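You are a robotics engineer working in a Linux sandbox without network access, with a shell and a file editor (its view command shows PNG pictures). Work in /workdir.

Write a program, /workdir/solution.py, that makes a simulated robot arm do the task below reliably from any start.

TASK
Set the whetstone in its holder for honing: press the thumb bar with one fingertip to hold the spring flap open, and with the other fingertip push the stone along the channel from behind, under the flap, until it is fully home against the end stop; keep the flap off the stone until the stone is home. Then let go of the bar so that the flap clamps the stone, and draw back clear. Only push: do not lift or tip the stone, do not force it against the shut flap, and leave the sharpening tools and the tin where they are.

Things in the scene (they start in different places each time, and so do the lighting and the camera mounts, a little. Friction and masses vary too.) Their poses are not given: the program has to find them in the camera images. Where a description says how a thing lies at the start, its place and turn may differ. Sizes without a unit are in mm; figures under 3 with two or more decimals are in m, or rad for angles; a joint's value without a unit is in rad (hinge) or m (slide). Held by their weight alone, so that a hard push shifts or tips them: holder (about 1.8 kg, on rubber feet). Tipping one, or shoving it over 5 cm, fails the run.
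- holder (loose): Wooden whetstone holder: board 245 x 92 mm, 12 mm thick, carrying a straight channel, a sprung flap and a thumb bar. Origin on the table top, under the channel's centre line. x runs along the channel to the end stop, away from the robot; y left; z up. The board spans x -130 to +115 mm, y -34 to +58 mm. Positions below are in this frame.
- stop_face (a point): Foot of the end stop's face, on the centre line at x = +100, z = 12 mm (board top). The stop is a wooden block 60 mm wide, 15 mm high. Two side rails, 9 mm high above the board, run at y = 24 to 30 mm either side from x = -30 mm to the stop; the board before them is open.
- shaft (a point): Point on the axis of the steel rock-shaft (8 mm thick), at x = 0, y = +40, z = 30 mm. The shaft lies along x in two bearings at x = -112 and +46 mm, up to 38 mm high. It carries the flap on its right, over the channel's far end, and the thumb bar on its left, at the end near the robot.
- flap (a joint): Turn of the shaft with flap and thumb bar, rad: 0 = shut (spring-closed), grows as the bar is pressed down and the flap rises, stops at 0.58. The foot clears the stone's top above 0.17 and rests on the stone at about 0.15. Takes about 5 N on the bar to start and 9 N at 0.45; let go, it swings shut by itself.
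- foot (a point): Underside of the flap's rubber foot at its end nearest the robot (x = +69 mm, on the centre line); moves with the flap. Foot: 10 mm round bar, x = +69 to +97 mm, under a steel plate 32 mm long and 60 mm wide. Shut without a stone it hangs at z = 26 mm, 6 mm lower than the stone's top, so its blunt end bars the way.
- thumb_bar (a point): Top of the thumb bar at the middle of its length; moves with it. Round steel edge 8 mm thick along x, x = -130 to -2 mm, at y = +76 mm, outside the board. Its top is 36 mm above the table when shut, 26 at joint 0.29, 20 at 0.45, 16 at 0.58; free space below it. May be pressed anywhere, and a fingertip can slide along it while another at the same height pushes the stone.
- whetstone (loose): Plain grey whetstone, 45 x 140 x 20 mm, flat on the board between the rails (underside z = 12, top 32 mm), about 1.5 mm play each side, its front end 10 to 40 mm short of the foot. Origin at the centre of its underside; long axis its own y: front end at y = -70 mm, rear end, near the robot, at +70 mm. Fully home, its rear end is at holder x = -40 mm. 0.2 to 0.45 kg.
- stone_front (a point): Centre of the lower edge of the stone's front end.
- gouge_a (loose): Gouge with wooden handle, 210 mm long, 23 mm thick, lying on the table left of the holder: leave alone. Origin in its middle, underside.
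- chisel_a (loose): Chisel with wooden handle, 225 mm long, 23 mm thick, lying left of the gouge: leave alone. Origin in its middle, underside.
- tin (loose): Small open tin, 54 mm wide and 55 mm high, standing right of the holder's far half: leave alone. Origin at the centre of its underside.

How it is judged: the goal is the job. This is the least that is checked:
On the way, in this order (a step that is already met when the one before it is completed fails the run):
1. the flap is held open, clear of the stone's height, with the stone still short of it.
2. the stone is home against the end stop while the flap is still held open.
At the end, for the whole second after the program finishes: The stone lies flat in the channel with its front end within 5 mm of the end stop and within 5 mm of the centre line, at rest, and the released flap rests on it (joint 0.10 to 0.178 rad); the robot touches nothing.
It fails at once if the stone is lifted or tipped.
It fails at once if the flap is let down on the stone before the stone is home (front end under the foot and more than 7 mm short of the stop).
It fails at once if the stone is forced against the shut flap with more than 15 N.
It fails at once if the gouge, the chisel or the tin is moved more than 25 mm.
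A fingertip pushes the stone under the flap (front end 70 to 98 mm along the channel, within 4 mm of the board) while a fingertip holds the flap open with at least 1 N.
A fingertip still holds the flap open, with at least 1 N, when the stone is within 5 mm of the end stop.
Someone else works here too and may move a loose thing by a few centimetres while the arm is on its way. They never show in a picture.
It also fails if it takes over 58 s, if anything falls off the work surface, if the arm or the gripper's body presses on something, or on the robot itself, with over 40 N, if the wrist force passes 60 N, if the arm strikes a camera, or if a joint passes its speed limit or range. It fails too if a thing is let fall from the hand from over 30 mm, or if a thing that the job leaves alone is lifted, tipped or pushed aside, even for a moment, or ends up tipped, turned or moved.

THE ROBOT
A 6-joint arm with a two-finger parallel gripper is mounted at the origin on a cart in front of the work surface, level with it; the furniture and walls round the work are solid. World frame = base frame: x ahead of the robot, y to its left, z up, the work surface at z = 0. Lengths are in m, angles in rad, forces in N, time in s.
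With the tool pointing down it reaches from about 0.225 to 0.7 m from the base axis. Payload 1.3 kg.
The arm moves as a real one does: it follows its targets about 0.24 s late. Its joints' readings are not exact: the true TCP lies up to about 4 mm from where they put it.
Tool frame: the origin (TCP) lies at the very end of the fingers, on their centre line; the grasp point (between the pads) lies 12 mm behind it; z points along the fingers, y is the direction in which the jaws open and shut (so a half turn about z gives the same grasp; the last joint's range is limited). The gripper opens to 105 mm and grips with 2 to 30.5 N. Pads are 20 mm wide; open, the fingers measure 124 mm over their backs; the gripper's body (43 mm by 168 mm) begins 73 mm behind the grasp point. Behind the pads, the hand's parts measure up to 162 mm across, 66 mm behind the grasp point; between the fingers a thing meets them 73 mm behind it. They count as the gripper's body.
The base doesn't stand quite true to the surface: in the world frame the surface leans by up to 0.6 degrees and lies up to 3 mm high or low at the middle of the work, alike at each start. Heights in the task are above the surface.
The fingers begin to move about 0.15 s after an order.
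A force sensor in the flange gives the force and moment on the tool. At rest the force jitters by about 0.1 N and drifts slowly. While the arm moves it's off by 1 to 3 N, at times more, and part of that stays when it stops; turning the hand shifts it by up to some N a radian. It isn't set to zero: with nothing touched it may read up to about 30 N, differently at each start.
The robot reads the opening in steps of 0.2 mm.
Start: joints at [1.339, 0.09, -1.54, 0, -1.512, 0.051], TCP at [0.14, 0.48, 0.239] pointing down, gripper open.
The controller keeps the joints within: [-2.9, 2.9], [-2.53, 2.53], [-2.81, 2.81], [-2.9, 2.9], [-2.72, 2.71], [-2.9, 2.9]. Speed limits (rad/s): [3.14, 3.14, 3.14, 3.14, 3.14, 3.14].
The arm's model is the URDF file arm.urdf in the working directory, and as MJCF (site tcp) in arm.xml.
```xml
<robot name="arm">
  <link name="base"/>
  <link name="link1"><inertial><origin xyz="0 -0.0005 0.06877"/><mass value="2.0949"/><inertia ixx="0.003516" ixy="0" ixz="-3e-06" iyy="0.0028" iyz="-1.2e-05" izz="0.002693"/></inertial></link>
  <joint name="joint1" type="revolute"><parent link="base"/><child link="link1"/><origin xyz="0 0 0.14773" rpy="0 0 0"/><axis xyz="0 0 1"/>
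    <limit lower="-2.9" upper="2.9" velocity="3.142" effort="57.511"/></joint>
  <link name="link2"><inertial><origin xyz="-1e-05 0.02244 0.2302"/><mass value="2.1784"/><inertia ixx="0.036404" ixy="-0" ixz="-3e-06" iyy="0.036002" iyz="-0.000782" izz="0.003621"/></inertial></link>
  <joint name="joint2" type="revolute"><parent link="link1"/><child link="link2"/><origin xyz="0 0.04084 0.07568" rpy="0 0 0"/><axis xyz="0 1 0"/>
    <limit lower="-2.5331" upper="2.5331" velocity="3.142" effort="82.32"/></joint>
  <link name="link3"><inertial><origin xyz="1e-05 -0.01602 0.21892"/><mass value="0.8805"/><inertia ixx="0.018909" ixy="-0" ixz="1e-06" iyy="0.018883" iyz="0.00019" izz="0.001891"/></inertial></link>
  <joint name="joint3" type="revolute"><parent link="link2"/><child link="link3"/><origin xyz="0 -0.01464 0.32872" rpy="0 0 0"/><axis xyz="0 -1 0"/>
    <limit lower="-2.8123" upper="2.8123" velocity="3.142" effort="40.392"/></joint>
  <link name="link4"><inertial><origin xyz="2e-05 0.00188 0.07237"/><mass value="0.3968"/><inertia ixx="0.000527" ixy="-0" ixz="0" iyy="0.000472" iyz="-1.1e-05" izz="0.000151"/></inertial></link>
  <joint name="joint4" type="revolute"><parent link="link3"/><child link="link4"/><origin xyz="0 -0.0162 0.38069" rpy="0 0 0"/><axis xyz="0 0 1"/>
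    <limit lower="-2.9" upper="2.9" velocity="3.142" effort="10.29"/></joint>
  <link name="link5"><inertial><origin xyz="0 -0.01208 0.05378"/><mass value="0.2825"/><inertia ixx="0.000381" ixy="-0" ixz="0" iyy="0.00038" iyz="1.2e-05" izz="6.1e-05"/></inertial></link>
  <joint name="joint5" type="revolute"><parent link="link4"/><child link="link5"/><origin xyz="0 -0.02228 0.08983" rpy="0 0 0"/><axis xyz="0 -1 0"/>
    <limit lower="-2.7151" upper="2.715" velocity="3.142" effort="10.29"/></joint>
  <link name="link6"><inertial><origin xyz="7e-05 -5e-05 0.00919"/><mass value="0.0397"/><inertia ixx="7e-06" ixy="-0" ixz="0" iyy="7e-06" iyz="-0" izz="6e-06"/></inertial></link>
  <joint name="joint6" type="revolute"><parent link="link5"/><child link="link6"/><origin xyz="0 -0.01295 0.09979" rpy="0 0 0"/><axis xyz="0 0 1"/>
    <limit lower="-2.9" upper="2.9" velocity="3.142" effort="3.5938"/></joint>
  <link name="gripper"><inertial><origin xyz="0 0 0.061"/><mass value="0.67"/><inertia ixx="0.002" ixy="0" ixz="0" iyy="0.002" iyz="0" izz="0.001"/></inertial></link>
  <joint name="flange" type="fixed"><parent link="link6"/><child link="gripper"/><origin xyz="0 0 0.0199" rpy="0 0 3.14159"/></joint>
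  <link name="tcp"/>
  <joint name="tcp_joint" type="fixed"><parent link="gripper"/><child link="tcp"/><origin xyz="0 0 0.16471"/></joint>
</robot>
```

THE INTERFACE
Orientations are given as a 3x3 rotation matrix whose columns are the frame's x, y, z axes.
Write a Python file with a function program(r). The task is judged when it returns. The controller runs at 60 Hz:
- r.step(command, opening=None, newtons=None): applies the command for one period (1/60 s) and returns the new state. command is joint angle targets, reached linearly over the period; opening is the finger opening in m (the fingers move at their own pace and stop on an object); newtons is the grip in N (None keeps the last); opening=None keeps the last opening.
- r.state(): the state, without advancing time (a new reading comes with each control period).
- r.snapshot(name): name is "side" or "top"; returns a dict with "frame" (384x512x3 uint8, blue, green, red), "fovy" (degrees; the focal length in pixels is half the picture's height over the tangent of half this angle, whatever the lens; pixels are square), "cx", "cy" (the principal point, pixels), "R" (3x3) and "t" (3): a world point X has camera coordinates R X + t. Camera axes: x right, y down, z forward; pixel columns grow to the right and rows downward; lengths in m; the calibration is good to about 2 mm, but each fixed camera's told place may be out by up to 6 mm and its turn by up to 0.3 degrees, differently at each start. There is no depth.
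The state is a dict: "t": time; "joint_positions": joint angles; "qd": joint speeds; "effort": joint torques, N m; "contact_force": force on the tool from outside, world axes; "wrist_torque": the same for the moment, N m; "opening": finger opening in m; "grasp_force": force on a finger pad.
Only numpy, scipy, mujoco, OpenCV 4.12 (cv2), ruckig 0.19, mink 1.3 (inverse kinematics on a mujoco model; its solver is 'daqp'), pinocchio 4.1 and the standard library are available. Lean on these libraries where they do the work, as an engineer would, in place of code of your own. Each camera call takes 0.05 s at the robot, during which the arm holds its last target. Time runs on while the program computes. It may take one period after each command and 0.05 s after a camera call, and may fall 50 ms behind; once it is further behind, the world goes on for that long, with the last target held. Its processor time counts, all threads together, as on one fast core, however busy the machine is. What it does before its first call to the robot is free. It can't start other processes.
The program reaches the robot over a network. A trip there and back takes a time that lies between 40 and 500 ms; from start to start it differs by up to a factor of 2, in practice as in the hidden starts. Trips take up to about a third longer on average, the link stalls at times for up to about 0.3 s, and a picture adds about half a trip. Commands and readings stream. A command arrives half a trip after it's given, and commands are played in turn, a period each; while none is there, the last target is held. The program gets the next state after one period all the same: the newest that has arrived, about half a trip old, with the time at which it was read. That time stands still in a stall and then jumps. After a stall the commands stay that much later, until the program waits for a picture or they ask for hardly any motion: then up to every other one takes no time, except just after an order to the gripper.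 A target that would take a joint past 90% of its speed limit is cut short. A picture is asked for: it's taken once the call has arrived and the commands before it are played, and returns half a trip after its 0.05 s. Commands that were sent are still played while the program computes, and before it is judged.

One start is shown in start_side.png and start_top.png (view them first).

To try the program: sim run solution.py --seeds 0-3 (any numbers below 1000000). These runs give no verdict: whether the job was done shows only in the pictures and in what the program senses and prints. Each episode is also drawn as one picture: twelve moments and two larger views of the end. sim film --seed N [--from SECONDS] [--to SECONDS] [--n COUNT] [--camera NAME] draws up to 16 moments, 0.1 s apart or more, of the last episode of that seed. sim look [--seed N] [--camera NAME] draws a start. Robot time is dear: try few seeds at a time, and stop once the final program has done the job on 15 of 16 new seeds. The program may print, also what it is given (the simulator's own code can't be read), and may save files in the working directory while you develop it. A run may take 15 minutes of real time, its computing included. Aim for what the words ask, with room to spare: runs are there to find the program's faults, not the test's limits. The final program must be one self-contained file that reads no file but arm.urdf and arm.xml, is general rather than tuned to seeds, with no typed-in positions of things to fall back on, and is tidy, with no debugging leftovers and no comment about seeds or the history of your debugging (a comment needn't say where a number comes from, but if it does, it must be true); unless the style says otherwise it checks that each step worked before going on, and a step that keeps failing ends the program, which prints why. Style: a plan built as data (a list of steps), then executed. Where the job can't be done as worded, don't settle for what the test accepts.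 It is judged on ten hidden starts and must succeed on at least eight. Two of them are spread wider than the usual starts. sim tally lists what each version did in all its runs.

View /workdir/start_side.png

View /workdir/start_top.png

```bash
cd /workdir; ls -la; cat arm.xml; sim --help; nproc
```

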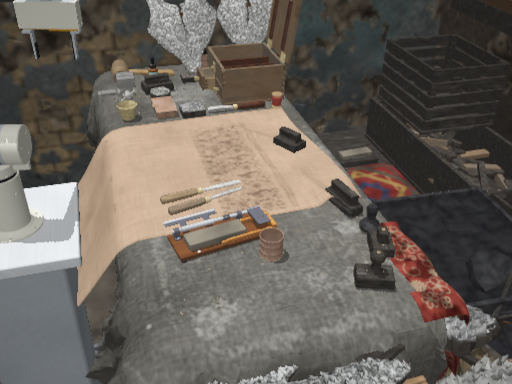

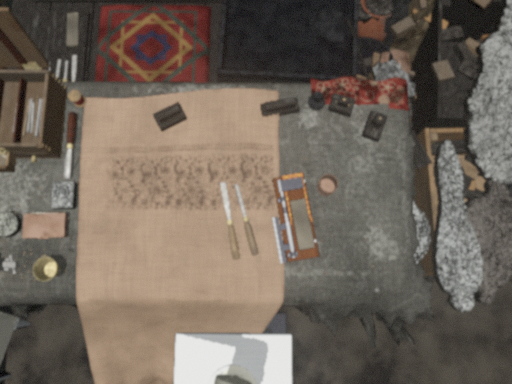

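```text
total 612
drwxr-xr-x  3 agent agent   4096 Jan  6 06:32 .
drwxr-xr-x 23 root  root    4096 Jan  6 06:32 ..
-rw-r--r--  1 agent agent   3019 Jan  1  1970 arm.urdf
-rw-r--r--  1 agent agent   2062 Jan  1  1970 arm.xml
drwxr-xr-x  2 agent agent   4096 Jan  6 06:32 pics
-rw-r--r--  1 agent agent 285208 Jan  1  1970 start_side.png
-rw-r--r--  1 agent agent 316941 Jan  1  1970 start_top.png
<mujoco model="arm">
  <compiler angle="radian" eulerseq="XYZ"/>
  <worldbody>
    <body name="link1" pos="0 0 0.14773" euler="0 0 0">
      <joint name="joint1" axis="0 0 1" range="-2.9 2.9" armature="0.947"/>
      <inertial pos="0 -0.0005 0.06877" mass="2.0949" fullinertia="0.003516 0.0028 0.002693 0 -3e-06 -1.2e-05"/>
      <body name="link2" pos="0 0.04084 0.07568" euler="0 0 0">
        <joint name="joint2" axis="0 1 0" range="-2.5331 2.5331" armature="1.65"/>
        <inertial pos="-1e-05 0.02244 0.2302" mass="2.1784" fullinertia="0.036404 0.036002 0.003621 -0 -3e-06 -0.000782"/>
        <body name="link3" pos="0 -0.01464 0.32872" euler="0 0 0">
          <joint name="joint3" axis="0 -1 0" range="-2.8123 2.8123" armature="0.633"/>
          <inertial pos="1e-05 -0.01602 0.21892" mass="0.8805" fullinertia="0.018909 0.018883 0.001891 -0 1e-06 0.00019"/>
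          <body name="link4" pos="0 -0.0162 0.38069" euler="0 0 0">
            <joint name="joint4" axis="0 0 1" range="-2.9 2.9" armature="0.0417"/>
            <inertial pos="2e-05 0.00188 0.07237" mass="0.3968" fullinertia="0.000527 0.000472 0.000151 -0 0 -1.1e-05"/>
            <body name="link5" pos="0 -0.02228 0.08983" euler="0 0 0">
              <joint name="joint5" axis="0 -1 0" range="-2.7151 2.715" armature="0.0394"/>
              <inertial pos="0 -0.01208 0.05378" mass="0.2825" fullinertia="0.000381 0.00038 6.1e-05 -0 0 1.2e-05"/>
              <body name="link6" pos="0 -0.01295 0.09979" euler="0 0 0">
                <joint name="joint6" axis="0 0 1" range="-2.9 2.9" armature="0.00648"/>
                <inertial pos="7e-05 -5e-05 0.00919" mass="0.0397" fullinertia="7e-06 7e-06 6e-06 -0 0 -0"/>
                <body name="gripper" pos="0 0 0.0199" euler="0 0 3.14159">
                  <inertial pos="0 0 0.061" mass="0.67" diaginertia="0.002 0.002 0.001"/>
                  <site name="tcp" pos="0 0 0.16471"/>
                </body>
              </body>
            </body>
          </body>
        </body>
      </body>
    </body>
  </worldbody>
</mujoco>usage: sim [-h] {run,look,film,tally} ...

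positional arguments:
  {run,look,film,tally}

options:
  -h, --help            show this help message and exit
4
```

```bash
cd /workdir; sim run --help; sim look --help; sim film --help; ls pics; python3 -c "
import cv2
a=cv2.imread('start_side.png');b=cv2.imread('start_top.png');print(a.shape)
A=cv2.resize(a[170:280,150:300],None,fx=7,fy=7,interpolation=cv2.INTER_CUBIC)
B=cv2.resize(b[160:270,210:360],None,fx=7,fy=7,interpolation=cv2.INTER_CUBIC)
cv2.imwrite('/tmp/z.png',cv2.vconcat([A,B]))"
```

View /tmp/z.png

```text
usage: sim run [-h] [--seeds SEEDS] [--film] program

positional arguments:
  program

options:
  -h, --help     show this help message and exit
  --seeds SEEDS
  --film
usage: sim look [-h] [--seed SEED] [--camera CAMERA]

options:
  -h, --help       show this help message and exit
  --seed SEED
  --camera CAMERA
usage: sim film [-h] [--seed SEED] [--from START] [--to STOP] [--n N]
                [--camera CAMERA]

options:
  -h, --help       show this help message and exit
  --seed SEED
  --from START
  --to STOP
  --n N
  --camera CAMERA
(384, 512, 3)
```

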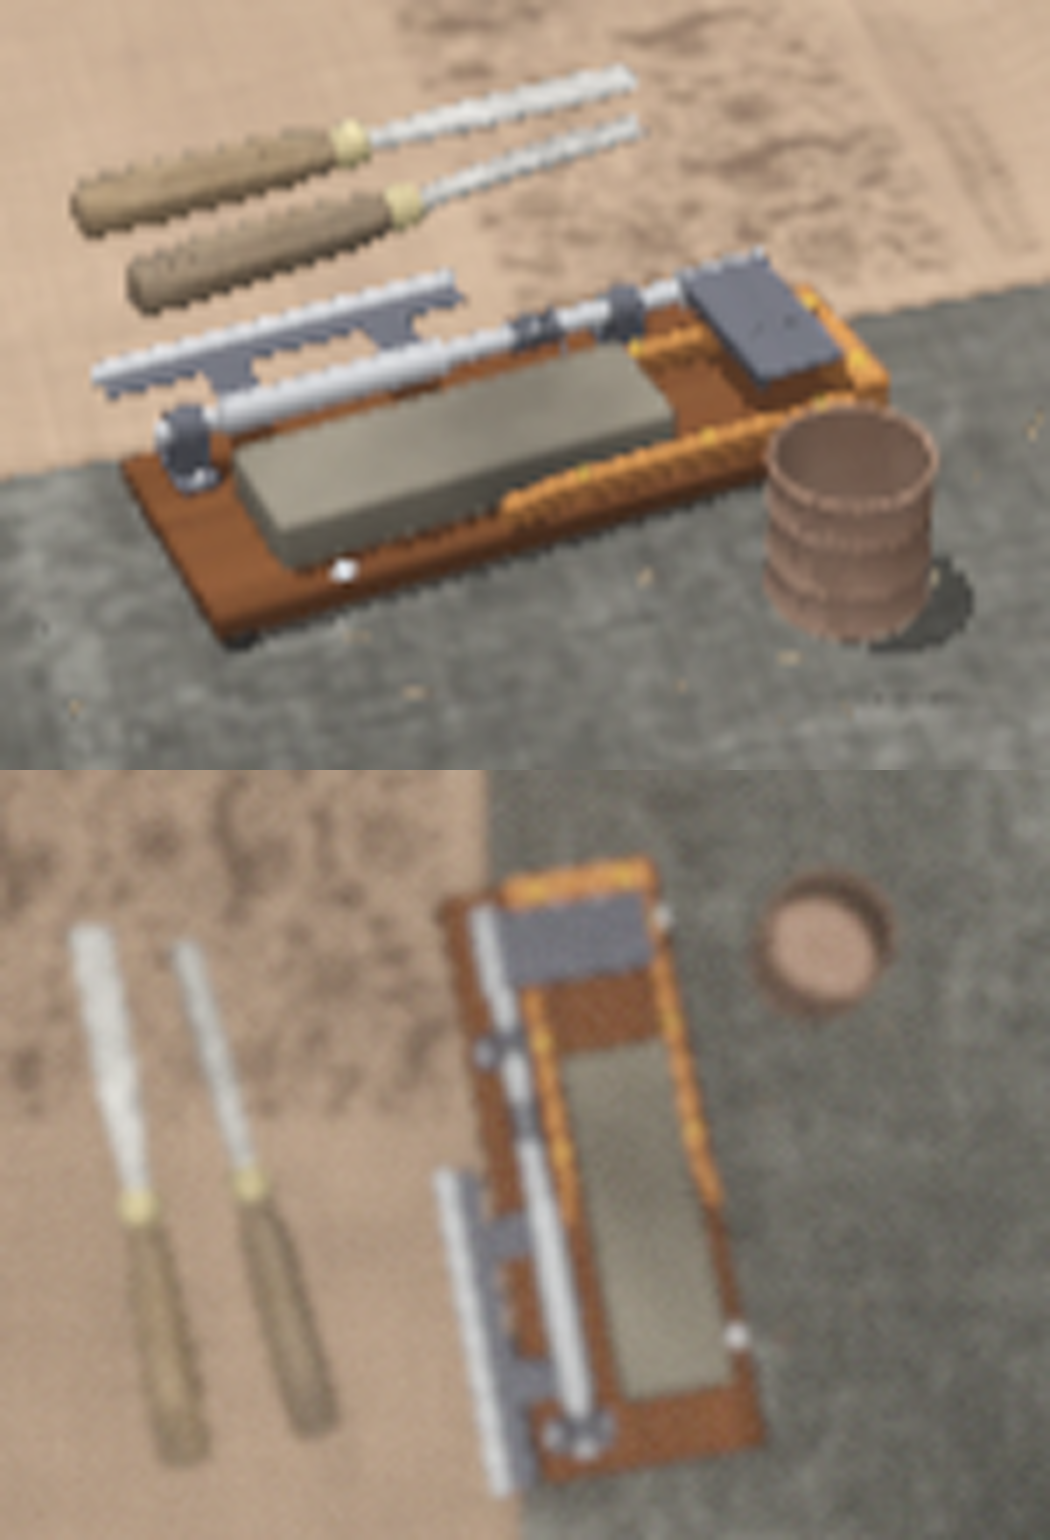

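```bash
cd /workdir; for s in 0 1 2; do sim look --seed $s; done; sim look --seed 3 --camera top;  sim look --seed 3 --camera foo; ls -la pics; sim tally
```

```text
picture: /workdir/pics/look_1.png
picture: /workdir/pics/look_2.png
picture: /workdir/pics/look_3.png
picture: /workdir/pics/look_4.png
total 1152
drwxr-xr-x 2 agent agent   4096 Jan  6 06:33 .
drwxr-xr-x 3 agent agent   4096 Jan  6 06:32 ..
-rw-r--r-- 1 agent agent 278372 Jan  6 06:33 look_1.png
-rw-r--r-- 1 agent agent 285131 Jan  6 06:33 look_2.png
-rw-r--r-- 1 agent agent 283970 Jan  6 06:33 look_3.png
-rw-r--r-- 1 agent agent 319363 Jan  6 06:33 look_4.png
no runs yet
refused: cameras: side, top
```

```bash
cd /workdir; mkdir -p data; for s in $(seq 0 23); do for c in side top; do f=$(sim look --seed $s --camera $c | awk '{print $2}'); mv $f data/look_${s}_$c.png; done; done; python3 -c "
import cv2,numpy as np
for c in ['side','top']:
  ims=[cv2.imread(f'data/look_{s}_{c}.png') for s in range(24)]
  ims=[i[120:320,110:380] if c=='side' else i[110:310,150:420] for i in ims]
  cv2.imwrite(f'/tmp/{c}.png',cv2.vconcat([cv2.hconcat(ims[i*6:i*6+6]) for i in range(4)]))
"
```

View /tmp/top.png

View /tmp/side.png

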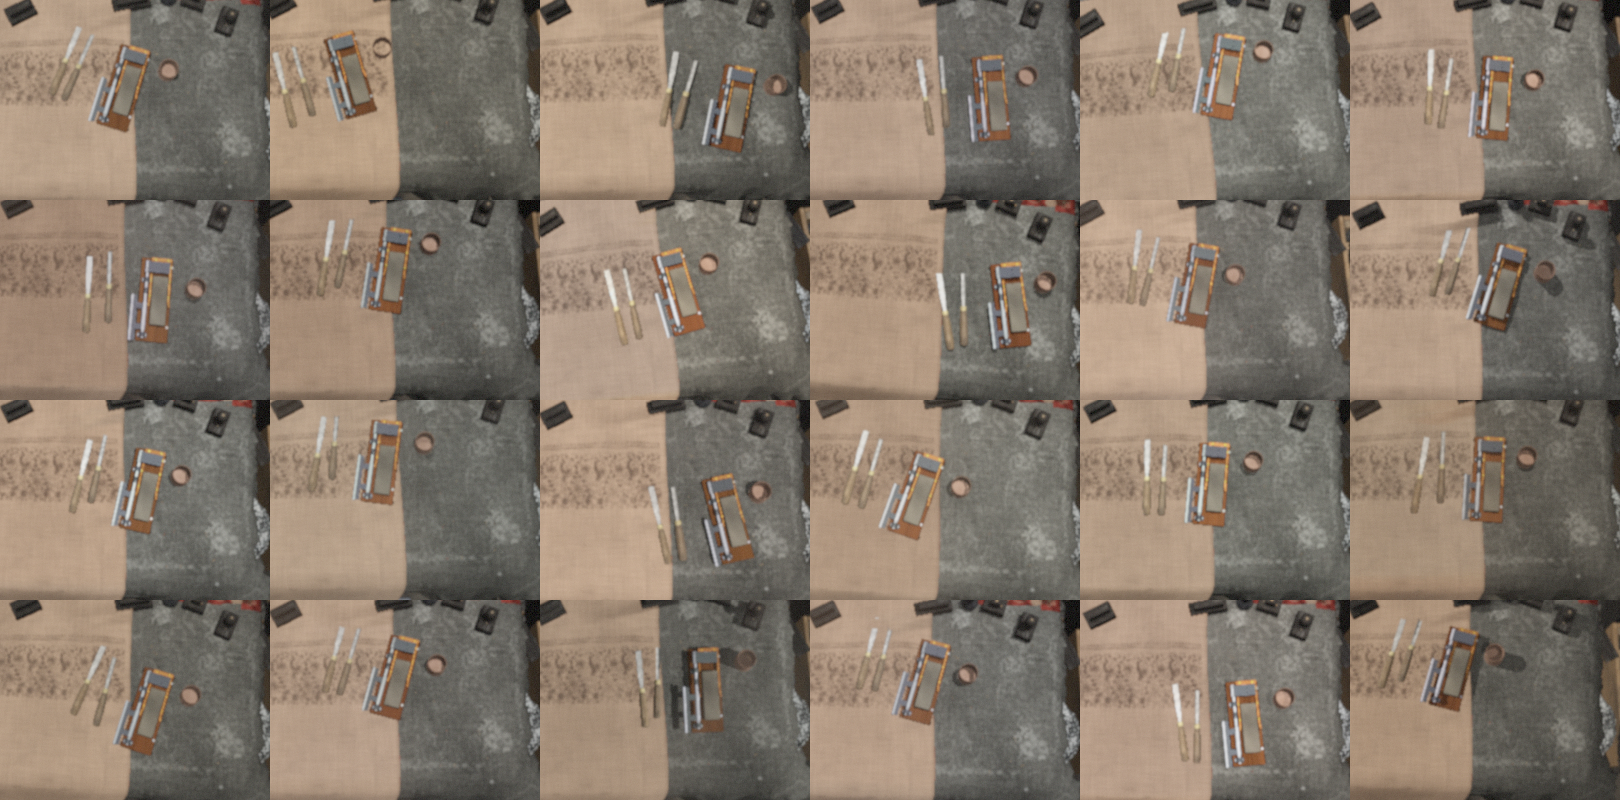

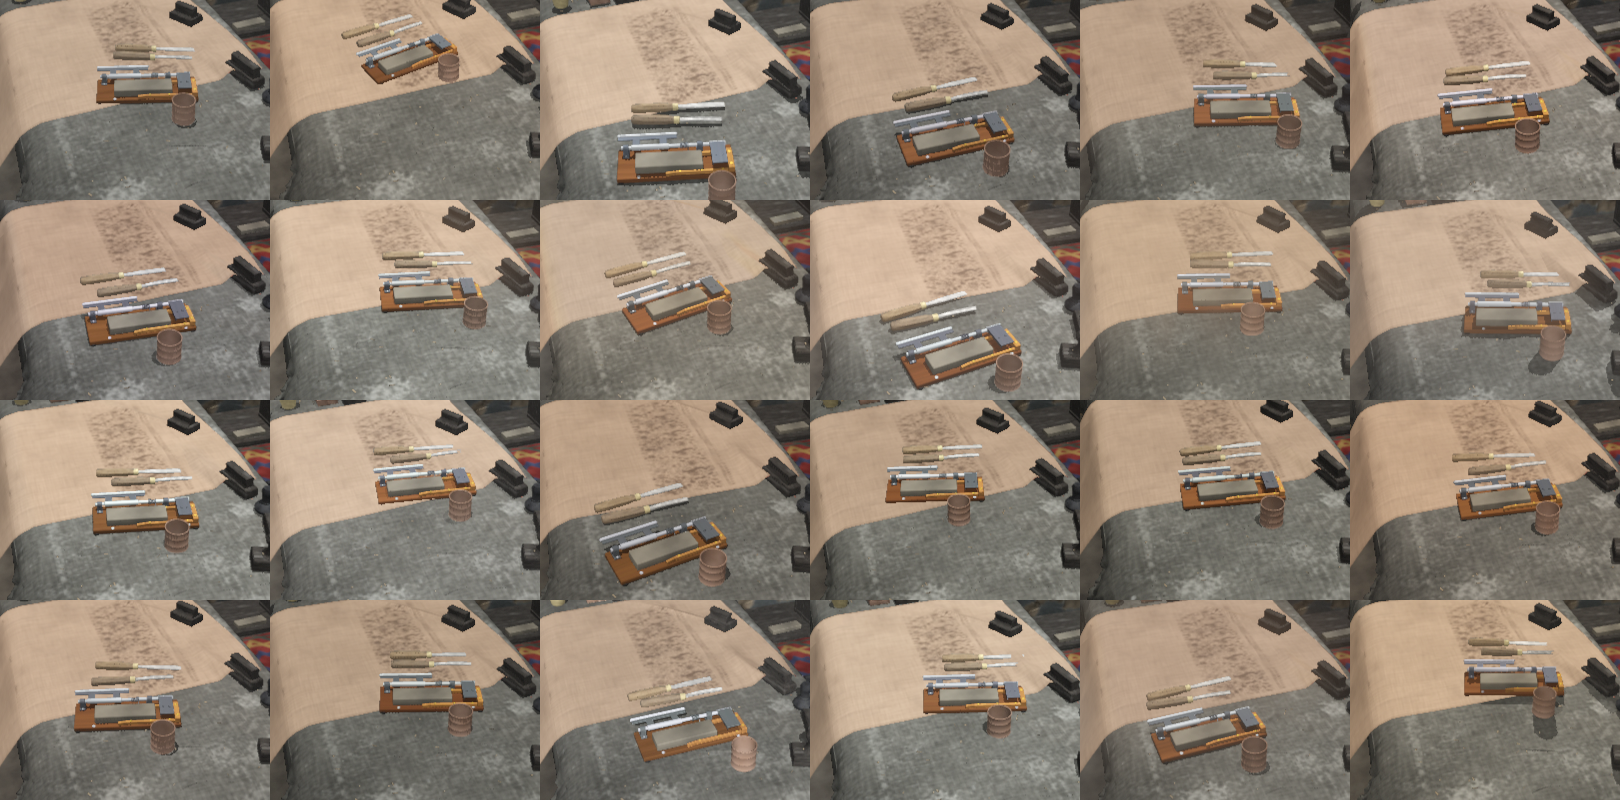

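```bash
cd /workdir; cat > grab.py <<'E'
import pickle, numpy as np, glob
def program(r):
    s0=r.state()
    d={'side':r.snapshot('side')}; t1=r.state()['t']; d['top']=r.snapshot('top'); d['top2']=r.snapshot('top'); d['side2']=r.snapshot('side')
    s=r.state()
    n=len(glob.glob('/workdir/data/g_*.pkl'))
    import time
    pickle.dump(d,open(f'/workdir/data/g_{time.time():.4f}.pkl','wb'))
    np.set_printoptions(precision=3,suppress=True)
    print(s0['t'],t1,s['t'],s['contact_force'],s['wrist_torque'],s['opening'])
    for c in('side','top'):
        k=d[c];R=np.array(k['R']);print(c,k['fovy'],k['cx'],k['cy'],-R.T@k['t'],R[2],list(k))
E
sim run grab.py --seeds 0-7; ls data/*.pkl
```

```text
seed 0: ran (2.6 s)
  peaks (forces smoothed over 0.04 s; joint_speed as a share of its limit): {'wrist_N': 0.02, 'joint_speed': 0.0}
  printed:
    0.0 0.225 1.1917 [  7.784  15.283 -25.85 ] [ 0.406 -0.488 -0.166] 0.10515200000000001
    side 38.99964483004253 252.62725579136549 189.97538270766117 [ 0.226 -1.125  0.794] [ 0.24   0.791 -0.563] ['frame', 'fovy', 'cx', 'cy', 'R', 't']
    top 44.12980191176468 259.71073371319204 191.09841175852986 [ 0.31  -0.062  1.348] [ 0.189 -0.002 -0.982] ['frame', 'fovy', 'cx', 'cy', 'R', 't']
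seed 1: ran (2.25 s)
  peaks (forces smoothed over 0.04 s; joint_speed as a share of its limit): {'wrist_N': 0.02, 'joint_speed': 0.0}
  printed:
    0.0 0.175 0.8833 [  2.319 -14.515  -6.9  ] [-0.174  0.05  -0.161] 0.10515200000000001
    side 38.99964483004253 252.62725579136549 189.97538270766117 [ 0.244 -1.12   0.818] [ 0.226  0.775 -0.59 ] ['frame', 'fovy', 'cx', 'cy', 'R', 't']
    top 44.12980191176468 259.71073371319204 191.09841175852986 [ 0.31  -0.073  1.343] [ 0.165 -0.006 -0.986] ['frame', 'fovy', 'cx', 'cy', 'R', 't']
seed 2: ran (2.44 s)
  peaks (forces smoothed over 0.04 s; joint_speed as a share of its limit): {'wrist_N': 0.02, 'joint_speed': 0.0}
  printed:
    0.0 0.25 1.0667 [ -0.453  -5.823 -22.157] [ 0.177  0.315 -0.09 ] 0.10515200000000001
    side 38.99964483004253 252.62725579136549 189.97538270766117 [ 0.249 -1.125  0.813] [ 0.233  0.797 -0.557] ['frame', 'fovy', 'cx', 'cy', 'R', 't']
    top 44.12980191176468 259.71073371319204 191.09841175852986 [ 0.296 -0.081  1.372] [ 0.184  0.003 -0.983] ['frame', 'fovy', 'cx', 'cy', 'R', 't']
seed 3: ran (2.5 s)
  peaks (forces smoothed over 0.04 s; joint_speed as a share of its limit): {'wrist_N': 0.02, 'joint_speed': 0.0}
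  printed:
    0.0 0.2167 1.1167 [ 7.398 -0.121  0.129] [ 0.    -0.098 -0.049] 0.10515200000000001
    side 38.99964483004253 252.62725579136549 189.97538270766117 [ 0.226 -1.128  0.809] [ 0.244  0.784 -0.57 ] ['frame', 'fovy', 'cx', 'cy', 'R', 't']
    top 44.12980191176468 259.71073371319204 191.09841175852986 [ 0.311 -0.081  1.367] [ 0.172  0.003 -0.985] ['frame', 'fovy', 'cx', 'cy', 'R', 't']
seed 4: ran (2.84 s)
  peaks (forces smoothed over 0.04 s; joint_speed as a share of its limit): {'wrist_N': 0.02, 'joint_speed': 0.0}
  printed:
    0.0 0.275 1.3917 [-17.995  -1.394  -5.723] [ 0.018  0.56  -0.211] 0.10515200000000001
    side 38.99964483004253 252.62725579136549 189.97538270766117 [ 0.233 -1.119  0.818] [ 0.246  0.782 -0.572] ['frame', 'fovy', 'cx', 'cy', 'R', 't']
    top 44.12980191176468 259.71073371319204 191.09841175852986 [ 0.312 -0.075  1.34 ] [ 0.191 -0.009 -0.982] ['frame', 'fovy', 'cx', 'cy', 'R', 't']
seed 5: ran (2.41 s)
  peaks (forces smoothed over 0.04 s; joint_speed as a share of its limit): {'wrist_N': 0.02, 'joint_speed': 0.0}
  printed:
    0.0 0.1167 1.05 [  3.731 -18.703  -3.523] [-1.073 -0.36   0.758] 0.10515200000000001
    side 38.99964483004253 252.62725579136549 189.97538270766117 [ 0.255 -1.13   0.803] [ 0.213  0.8   -0.56 ] ['frame', 'fovy', 'cx', 'cy', 'R', 't']
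    top 44.12980191176468 259.71073371319204 191.09841175852986 [ 0.287 -0.075  1.37 ] [ 0.196 -0.004 -0.981] ['frame', 'fovy', 'cx', 'cy', 'R', 't']
seed 6: ran (2.78 s)
  peaks (forces smoothed over 0.04 s; joint_speed as a share of its limit): {'wrist_N': 0.02, 'joint_speed': 0.0}
  printed:
    0.0 0.2333 1.3917 [-8.431 20.638  2.185] [0.524 0.188 0.187] 0.10515200000000001
    side 38.99964483004253 252.62725579136549 189.97538270766117 [ 0.229 -1.13   0.819] [ 0.236  0.789 -0.567] ['frame', 'fovy', 'cx', 'cy', 'R', 't']
    top 44.12980191176468 259.71073371319204 191.09841175852986 [ 0.294 -0.093  1.371] [ 0.181  0.005 -0.984] ['frame', 'fovy', 'cx', 'cy', 'R', 't']
seed 7: ran (2.63 s)
  peaks (forces smoothed over 0.04 s; joint_speed as a share of its limit): {'wrist_N': 0.02, 'joint_speed': 0.0}
  printed:
    0.0 0.25 1.2417 [  4.174 -14.319   1.751] [-0.323 -0.091  0.029] 0.10515200000000001
    side 38.99964483004253 252.62725579136549 189.97538270766117 [ 0.228 -1.144  0.789] [ 0.236  0.801 -0.55 ] ['frame', 'fovy', 'cx', 'cy', 'R', 't']
    top 44.12980191176468 259.71073371319204 191.09841175852986 [ 0.311 -0.064  1.34 ] [ 0.173 -0.027 -0.985] ['frame', 'fovy', 'cx', 'cy', 'R', 't']
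8 run
data/g_1799217590.4234.pkl
data/g_1799217590.4736.pkl
data/g_1799217590.5285.pkl
data/g_1799217590.6901.pkl
data/g_1799217619.0614.pkl
data/g_1799217619.2085.pkl
data/g_1799217622.1389.pkl
data/g_1799217623.0439.pkl
```

```bash
cd /workdir; mkdir -p dev; cat > dev/common.py <<'E'
import pickle,glob,numpy as np,cv2
np.set_printoptions(precision=4,suppress=True,linewidth=160)
def load():
    ds=[pickle.load(open(f,'rb')) for f in sorted(glob.glob('/workdir/data/g_*.pkl'))]
    out={}
    for d in ds:
        e=[np.abs(cv2.imread(f'/workdir/data/look_{s}_top.png').astype(int)-d['top']['frame']).mean() for s in range(24)]
        out[int(np.argmin(e))]=d
    return dict(sorted(out.items()))
def proj(k,X):
    f=192/np.tan(np.radians(k['fovy'])/2); c=X@np.array(k['R']).T+k['t']
    return c[...,:2]/c[...,2:]*f+[k['cx'],k['cy']]
def rect(k,pose,z,xr=(-.16,.14),yr=(-.07,.12),res=.0005,img=None):
    xs=np.arange(*xr,res);ys=np.arange(*yr,res)[::-1]
    X,Y=np.meshgrid(xs,ys);c,s=np.cos(pose[2]),np.sin(pose[2])
    P=np.stack([pose[0]+c*X-s*Y,pose[1]+s*X+c*Y,X*0+z],-1)
    uv=proj(k,P).astype(np.float32)
    return cv2.remap(k['frame'] if img is None else img,uv[...,0],uv[...,1],cv2.INTER_CUBIC)
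E
cat > dev/a.py <<'E'
from common import *
D=load();print(list(D))
d=D[0]
for c in('top','side'): print(c,np.std(d[c]['frame'].astype(float)-d[c+'2']['frame'])/1.41)
ims=[]
for s in (0,3,2):
  ims.append(cv2.hconcat([rect(D[s][c],(0,0,0),.012,(.25,.75),(-.4,.15),.001) for c in('top','side')]))
cv2.imwrite('/tmp/z.png',cv2.vconcat(ims))
E
cd dev; python3 a.py
```

View /tmp/z.png

```text
[0, 1, 2, 3, 4, 5, 6, 7]
top 2.465842727881628
side 0.6007915898707051
```

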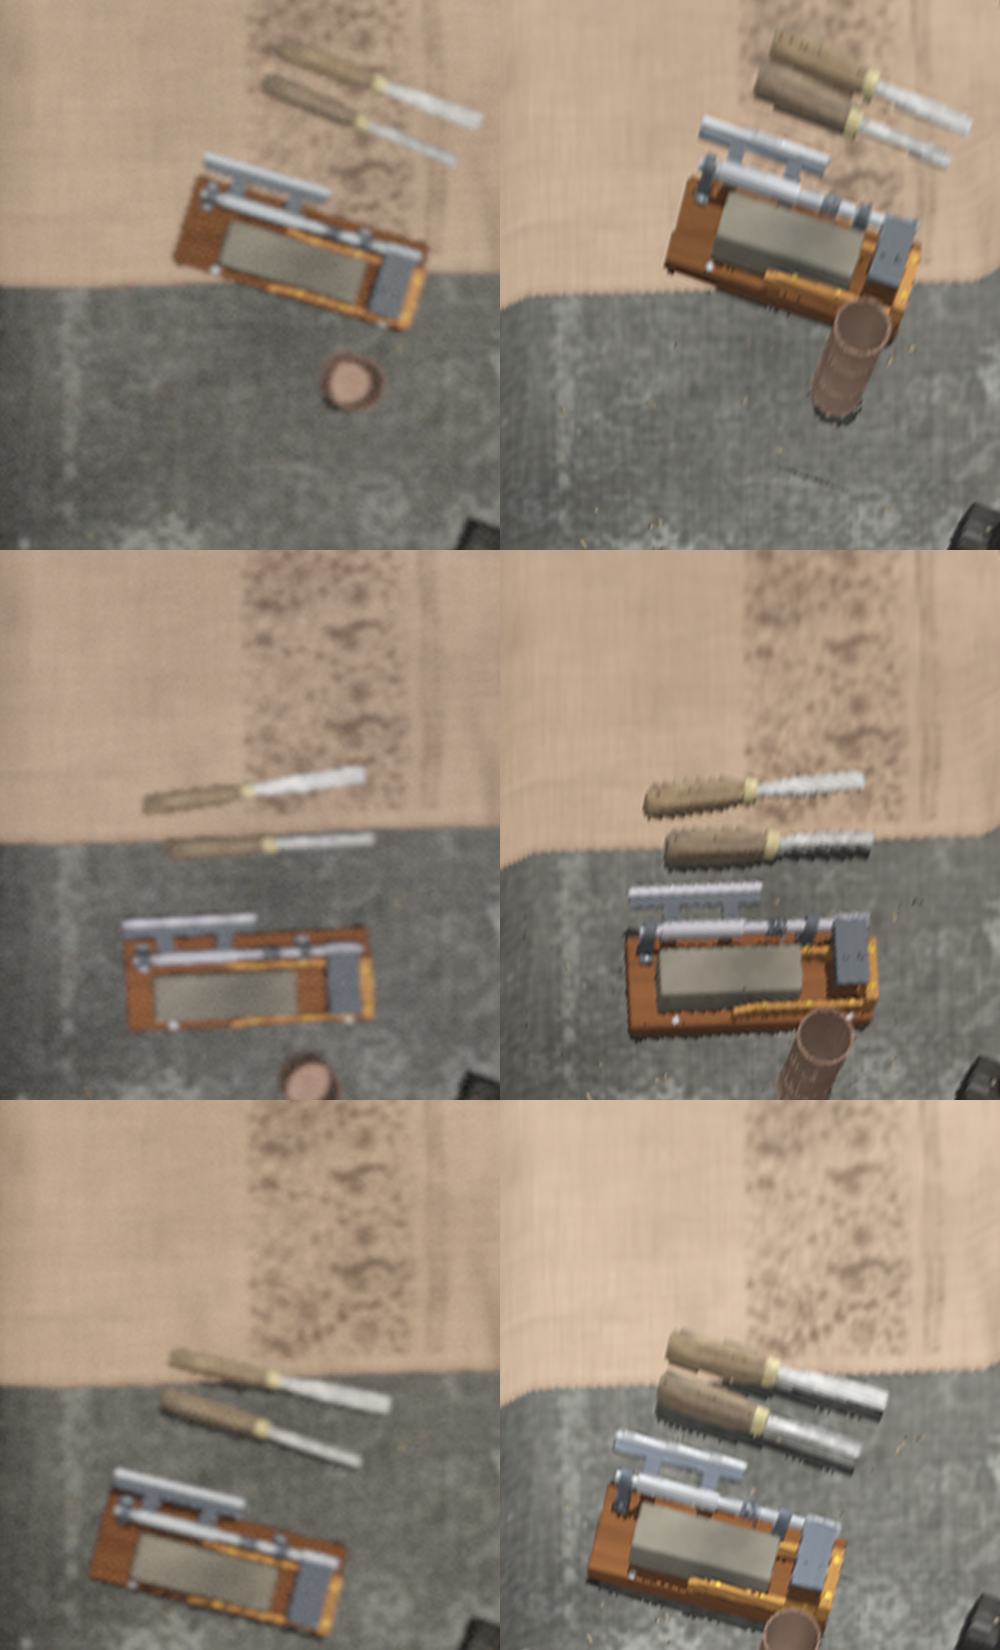

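```bash
cd /workdir/dev; cat > vis.py <<'E'
import numpy as np, cv2
from scipy.spatial.transform import Rotation
MM=1e-3
def rot_z(a): return Rotation.from_rotvec([0,0,a]).as_matrix()
def rot_x(a): return Rotation.from_rotvec([a,0,0]).as_matrix()
def box(x0,x1,y0,y1,z0,z1):
    return np.array([[x,y,z] for z in (z0,z1) for y in (y0,y1) for x in (x0,x1)],float)*MM
def top(x0,x1,y0,y1,z): return box(x0,x1,y0,y1,z,z)[:4]
def rod(x0,x1,y,z,r):
    a=np.arange(12)*np.pi/6
    return np.array([[x,y+r*np.cos(t),z+r*np.sin(t)] for x in (x0,x1) for t in a])*MM
def block(name,*b): return [(name+' side',box(*b)),(name,top(*b[:4],b[5]))]
G=dict(bz=2,sx1=112,sl0=-100,sl1=-10,slr=6,fx0=67,fx1=99,fy0=-20,fy1=40,fz=39,fz0=35,st0=62,st1=73,stz=28,a0=-95,a1=-35,aw=8,sp0=15,sp1=30,spr=6,bw=5,bh=8,sh0=-120,sh1=100)
def parts(stone_x,flap=0,G=G):
    g=type('g',(),G)
    pv=np.array([0,40,30])*MM
    def rock(ps): return [(n,(p-pv)@rot_x(-flap).T+pv) for n,p in ps]
    s=stone_x/MM
    return (rock([('steel',rod(-130,-2,76,32,4))])+block('board',-130,115,-34,58,g.bz,12)
      +rock([('plate',box(-130,-2,g.st0,g.st1,g.stz-2,g.stz)),('plate',box(g.a0-g.aw,g.a0+g.aw,40,g.st0,g.stz-2,g.stz)),('plate',box(g.a1-g.aw,g.a1+g.aw,40,g.st0,g.stz-2,g.stz))])
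      +block('rail',-30,100,24,30,12,21)
      +[('steel',rod(g.sh0,g.sh1,40,30,4)),('steel',rod(g.sl0,g.sl1,40,30,g.slr)),('dark',rod(g.sp0,g.sp1,40,30,g.spr))]
      +[('dark',box(x-g.bw,x+g.bw,40-g.bh,40+g.bh,12,38)) for x in(-112,46)]
      +block('rail',100,g.sx1,-30,30,12,27)
      +block('stone',s-140,s,-22.5,22.5,12,32)+block('rail',-30,100,-30,-24,12,21)
      +rock([('dark',rod(69,97,0,31,5))]+block('flap',g.fx0,g.fx1,g.fy0,g.fy1,g.fz0,g.fz)))
COL={'board':(40,75,125),'board side':(25,45,75),'rail':(60,130,195),'rail side':(40,85,135),'steel':(195,190,185),'plate':(120,110,105),'dark':(80,75,70),'stone':(115,130,135),'stone side':(70,80,82),'flap':(120,110,105),'flap side':(70,65,60)}
NAMES=list(COL)
def proj(k,X):
    f=k['frame'].shape[0]/2/np.tan(np.radians(k['fovy'])/2); c=X@np.array(k['R']).T+k['t']
    return c[...,:2]/c[...,2:]*f+[k['cx'],k['cy']]
def place(ps,pose,z=0): 
    R=rot_z(pose[2]);return [(n,p@R.T+[pose[0],pose[1],z]) for n,p in ps]
SS=4
def cover(k,ps,roi,names,blur):
    u0,v0,w,h=roi
    lab=np.zeros((h*SS,w*SS),np.uint8)
    for n,p in ps:
        uv=((proj(k,p)-[u0,v0]+.5)*SS-.5)*16
        cv2.fillConvexPoly(lab,cv2.convexHull(np.round(uv).astype(np.int32)),names.index(n)+1,shift=4)
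    out=np.stack([cv2.resize(cv2.compare(lab,i+1,cv2.CMP_EQ),(w,h),interpolation=cv2.INTER_AREA) for i in range(len(names))],-1).astype(np.float32)/255
    return cv2.GaussianBlur(out,(0,0),blur)
def rect(k,img,pose,z,xs,ys):
    X,Y=np.meshgrid(xs,ys)
    P=np.stack([X,Y,X*0+z],-1)@rot_z(pose[2]).T+[pose[0],pose[1],0]
    uv=proj(k,P).astype(np.float32)
    return cv2.remap(img,uv[...,0],uv[...,1],cv2.INTER_LINEAR)
def search(k,guess,reach,turns):
    H,W=k['frame'].shape[:2]
    pal=np.array([COL[n] for n in NAMES],np.float32)
    drawn=cover(k,place(parts(.045),guess),(0,0,W,H),NAMES,1.0)@pal
    st=.003
    xs,ys=np.arange(-.129,.115,st),np.arange(-.033,.058,st)
    T=rect(k,drawn,guess,.02,xs,ys)
    n=int(reach/st)
    X=xs[0]+st*np.arange(-n,len(xs)+n);Y=ys[0]+st*np.arange(-n,len(ys)+n)
    img=cv2.GaussianBlur(k['frame'].astype(np.float32),(0,0),.7)
    def feat(a):
        a=np.log(a+15); return np.dstack([a[...,2]-a[...,0],.5*a.mean(-1)])
    best=(-1,None)
    for a in guess[2]+turns:
        m=cv2.matchTemplate(feat(rect(k,img,(guess[0],guess[1],a),.02,X,Y)),feat(T),cv2.TM_CCOEFF_NORMED)
        _,sc,_,(i,j)=cv2.minMaxLoc(m)
        if sc>best[0]: best=(sc,np.r_[np.array(guess[:2])+rot_z(a)[:2,:2]@[(i-n)*st,(j-n)*st],a])
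    return best
def fit(k,model,p0,steps,blur,pre,iters=8,dbg=False):
    p=np.array(p0,float)
    ps=model(p);names=list(dict.fromkeys(n for n,_ in ps))
    uv=proj(k,np.vstack([q for _,q in ps]));H,W=k['frame'].shape[:2]
    lo=np.maximum(uv.min(0)-10,0).astype(int);hi=np.minimum(uv.max(0)+10,[W,H]).astype(int)
    roi=(*lo,*(hi-lo))
    raw=k['frame'][lo[1]:hi[1],lo[0]:hi[0]].astype(np.float32)
    img=cv2.GaussianBlur(raw,(0,0),pre);b=np.hypot(blur,pre)
    for it in range(iters):
        C=cover(k,model(p),roi,names,b);a=C.sum(-1)
        out=(a<.02).astype(np.float32)
        bg=cv2.GaussianBlur(img*out[...,None],(0,0),3)/(cv2.GaussianBlur(out,(0,0),3)[...,None]+1e-6)
        m=a>.02
        A=C[m];Y=(img-bg*(1-a)[...,None])[m];w=np.ones(len(A))
        for _ in range(3):
            col=np.linalg.solve((A.T*w)@A+1e-3*np.eye(len(names)),(A.T*w)@Y)
            r=Y-A@col;e=(r**2).sum(1);w=1/(1+e/(2*np.median(e)+20))
        J=[]
        for i,s in enumerate(steps):
            d=np.zeros(len(p));d[i]=s
            dC=(cover(k,model(p+d),roi,names,b)-cover(k,model(p-d),roi,names,b))[m]/2
            j=dC@col-dC.sum(1)[:,None]*bg[m]
            j-=A@np.linalg.solve((A.T*w)@A+1e-3*np.eye(len(names)),(A.T*w)@j)
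            J.append((j*np.sqrt(w)[:,None]).ravel())
        J=np.array(J).T
        d=np.linalg.solve(J.T@J+10*np.eye(len(p)),J.T@(r*np.sqrt(w)[:,None]).ravel())
        p+=np.clip(d*1.3,-3,3)*steps
        if np.abs(d).max()<.04:break
    if dbg: return p,np.sqrt(np.median(e)),it,img,C@col+bg*(1-a)[...,None],dict(zip(names,col))
    return p,np.sqrt(np.median(e))
E
cat > b.py <<'E'
from common import *
import vis,time
from vis import *
D=load();ims=[];P={}
for s,d in D.items():
    t=time.process_time()
    sc,g=search(d['top'],(.5,-.1,0),.3,np.radians(np.arange(-45,46,5)));t1=time.process_time()
    sc2,g2=search(d['side'],g,.06,np.radians(np.arange(-15,16,3)))
    print(s,sc,g,sc2,g2,t1-t,time.process_time()-t1)
    row=[]
    for c,b,gg in(('top',1.0,g),('side',.5,g2)):
        t=time.process_time()
        p,e,it,img,mod,col=fit(d[c],lambda p:place(parts(p[3]),p),[*gg,.045],np.array([.001,.001,.01,.0015]),b,.7,12,True)
        print('   ',c,p,e,it,time.process_time()-t);P[s,c]=p
        if s in(0,3,2):row+=[cv2.resize(i,(450,380),interpolation=cv2.INTER_CUBIC) for i in(img,mod)]
    if row:ims.append(cv2.hconcat(row))
cv2.imwrite('/tmp/z.png',cv2.vconcat(ims))
pickle.dump(P,open('P.pkl','wb'))
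av=[np.mean([rect(D[s][c],D[s][c]['frame'].astype(np.float32),P[s,c],.03,np.arange(-.15,.13,.00025),np.arange(.1,-.07,-.00025)) for s in D],0) for c in('top','side')]
cv2.imwrite('/tmp/z2.png',cv2.vconcat(av)*1.2)
E
OMP_NUM_THREADS=1 python3 b.py
```

View /tmp/z.png

View /tmp/z2.png

```text
0 0.8024695515632629 [ 0.5572 -0.1184 -0.2618] 0.8020169138908386 [ 0.5486 -0.1156 -0.3142] 1.622981642 0.5997266330000004
    top [ 0.5549 -0.1177 -0.301   0.0534] 9.495772046037834 9 2.2981337329999993
    side [ 0.5486 -0.1153 -0.3317  0.0536] 16.194282040340266 11 3.1580428420000004
Traceback (most recent call last):
  File "/workdir/dev/b.py", line 16, in <module>
    if row:ims.append(cv2.hconcat(row))
                      ~~~~~~~~~~~^^^^^
cv2.error: OpenCV(4.12.0) /io/opencv/modules/core/src/matrix_operations.cpp:64: error: (-215:Assertion failed) src[i].dims <= 2 && src[i].rows == src[0].rows && src[i].type() == src[0].type() in function 'hconcat'
```

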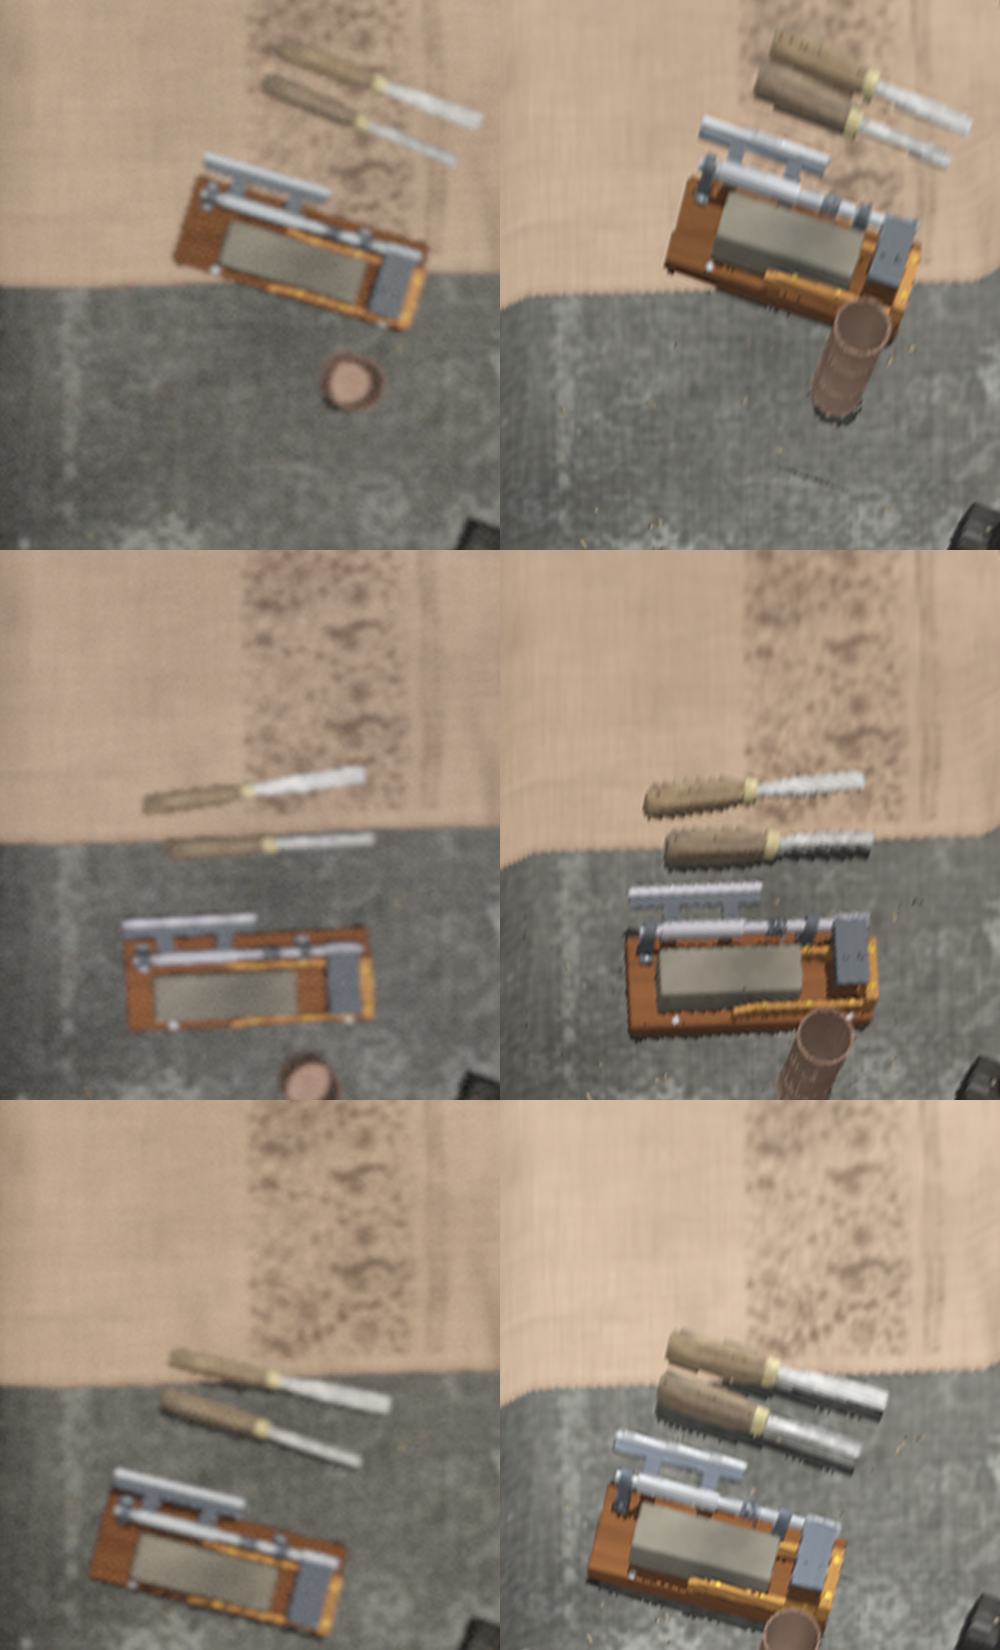

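```text
The path /tmp/z2.png does not exist. Please provide a valid path.
```

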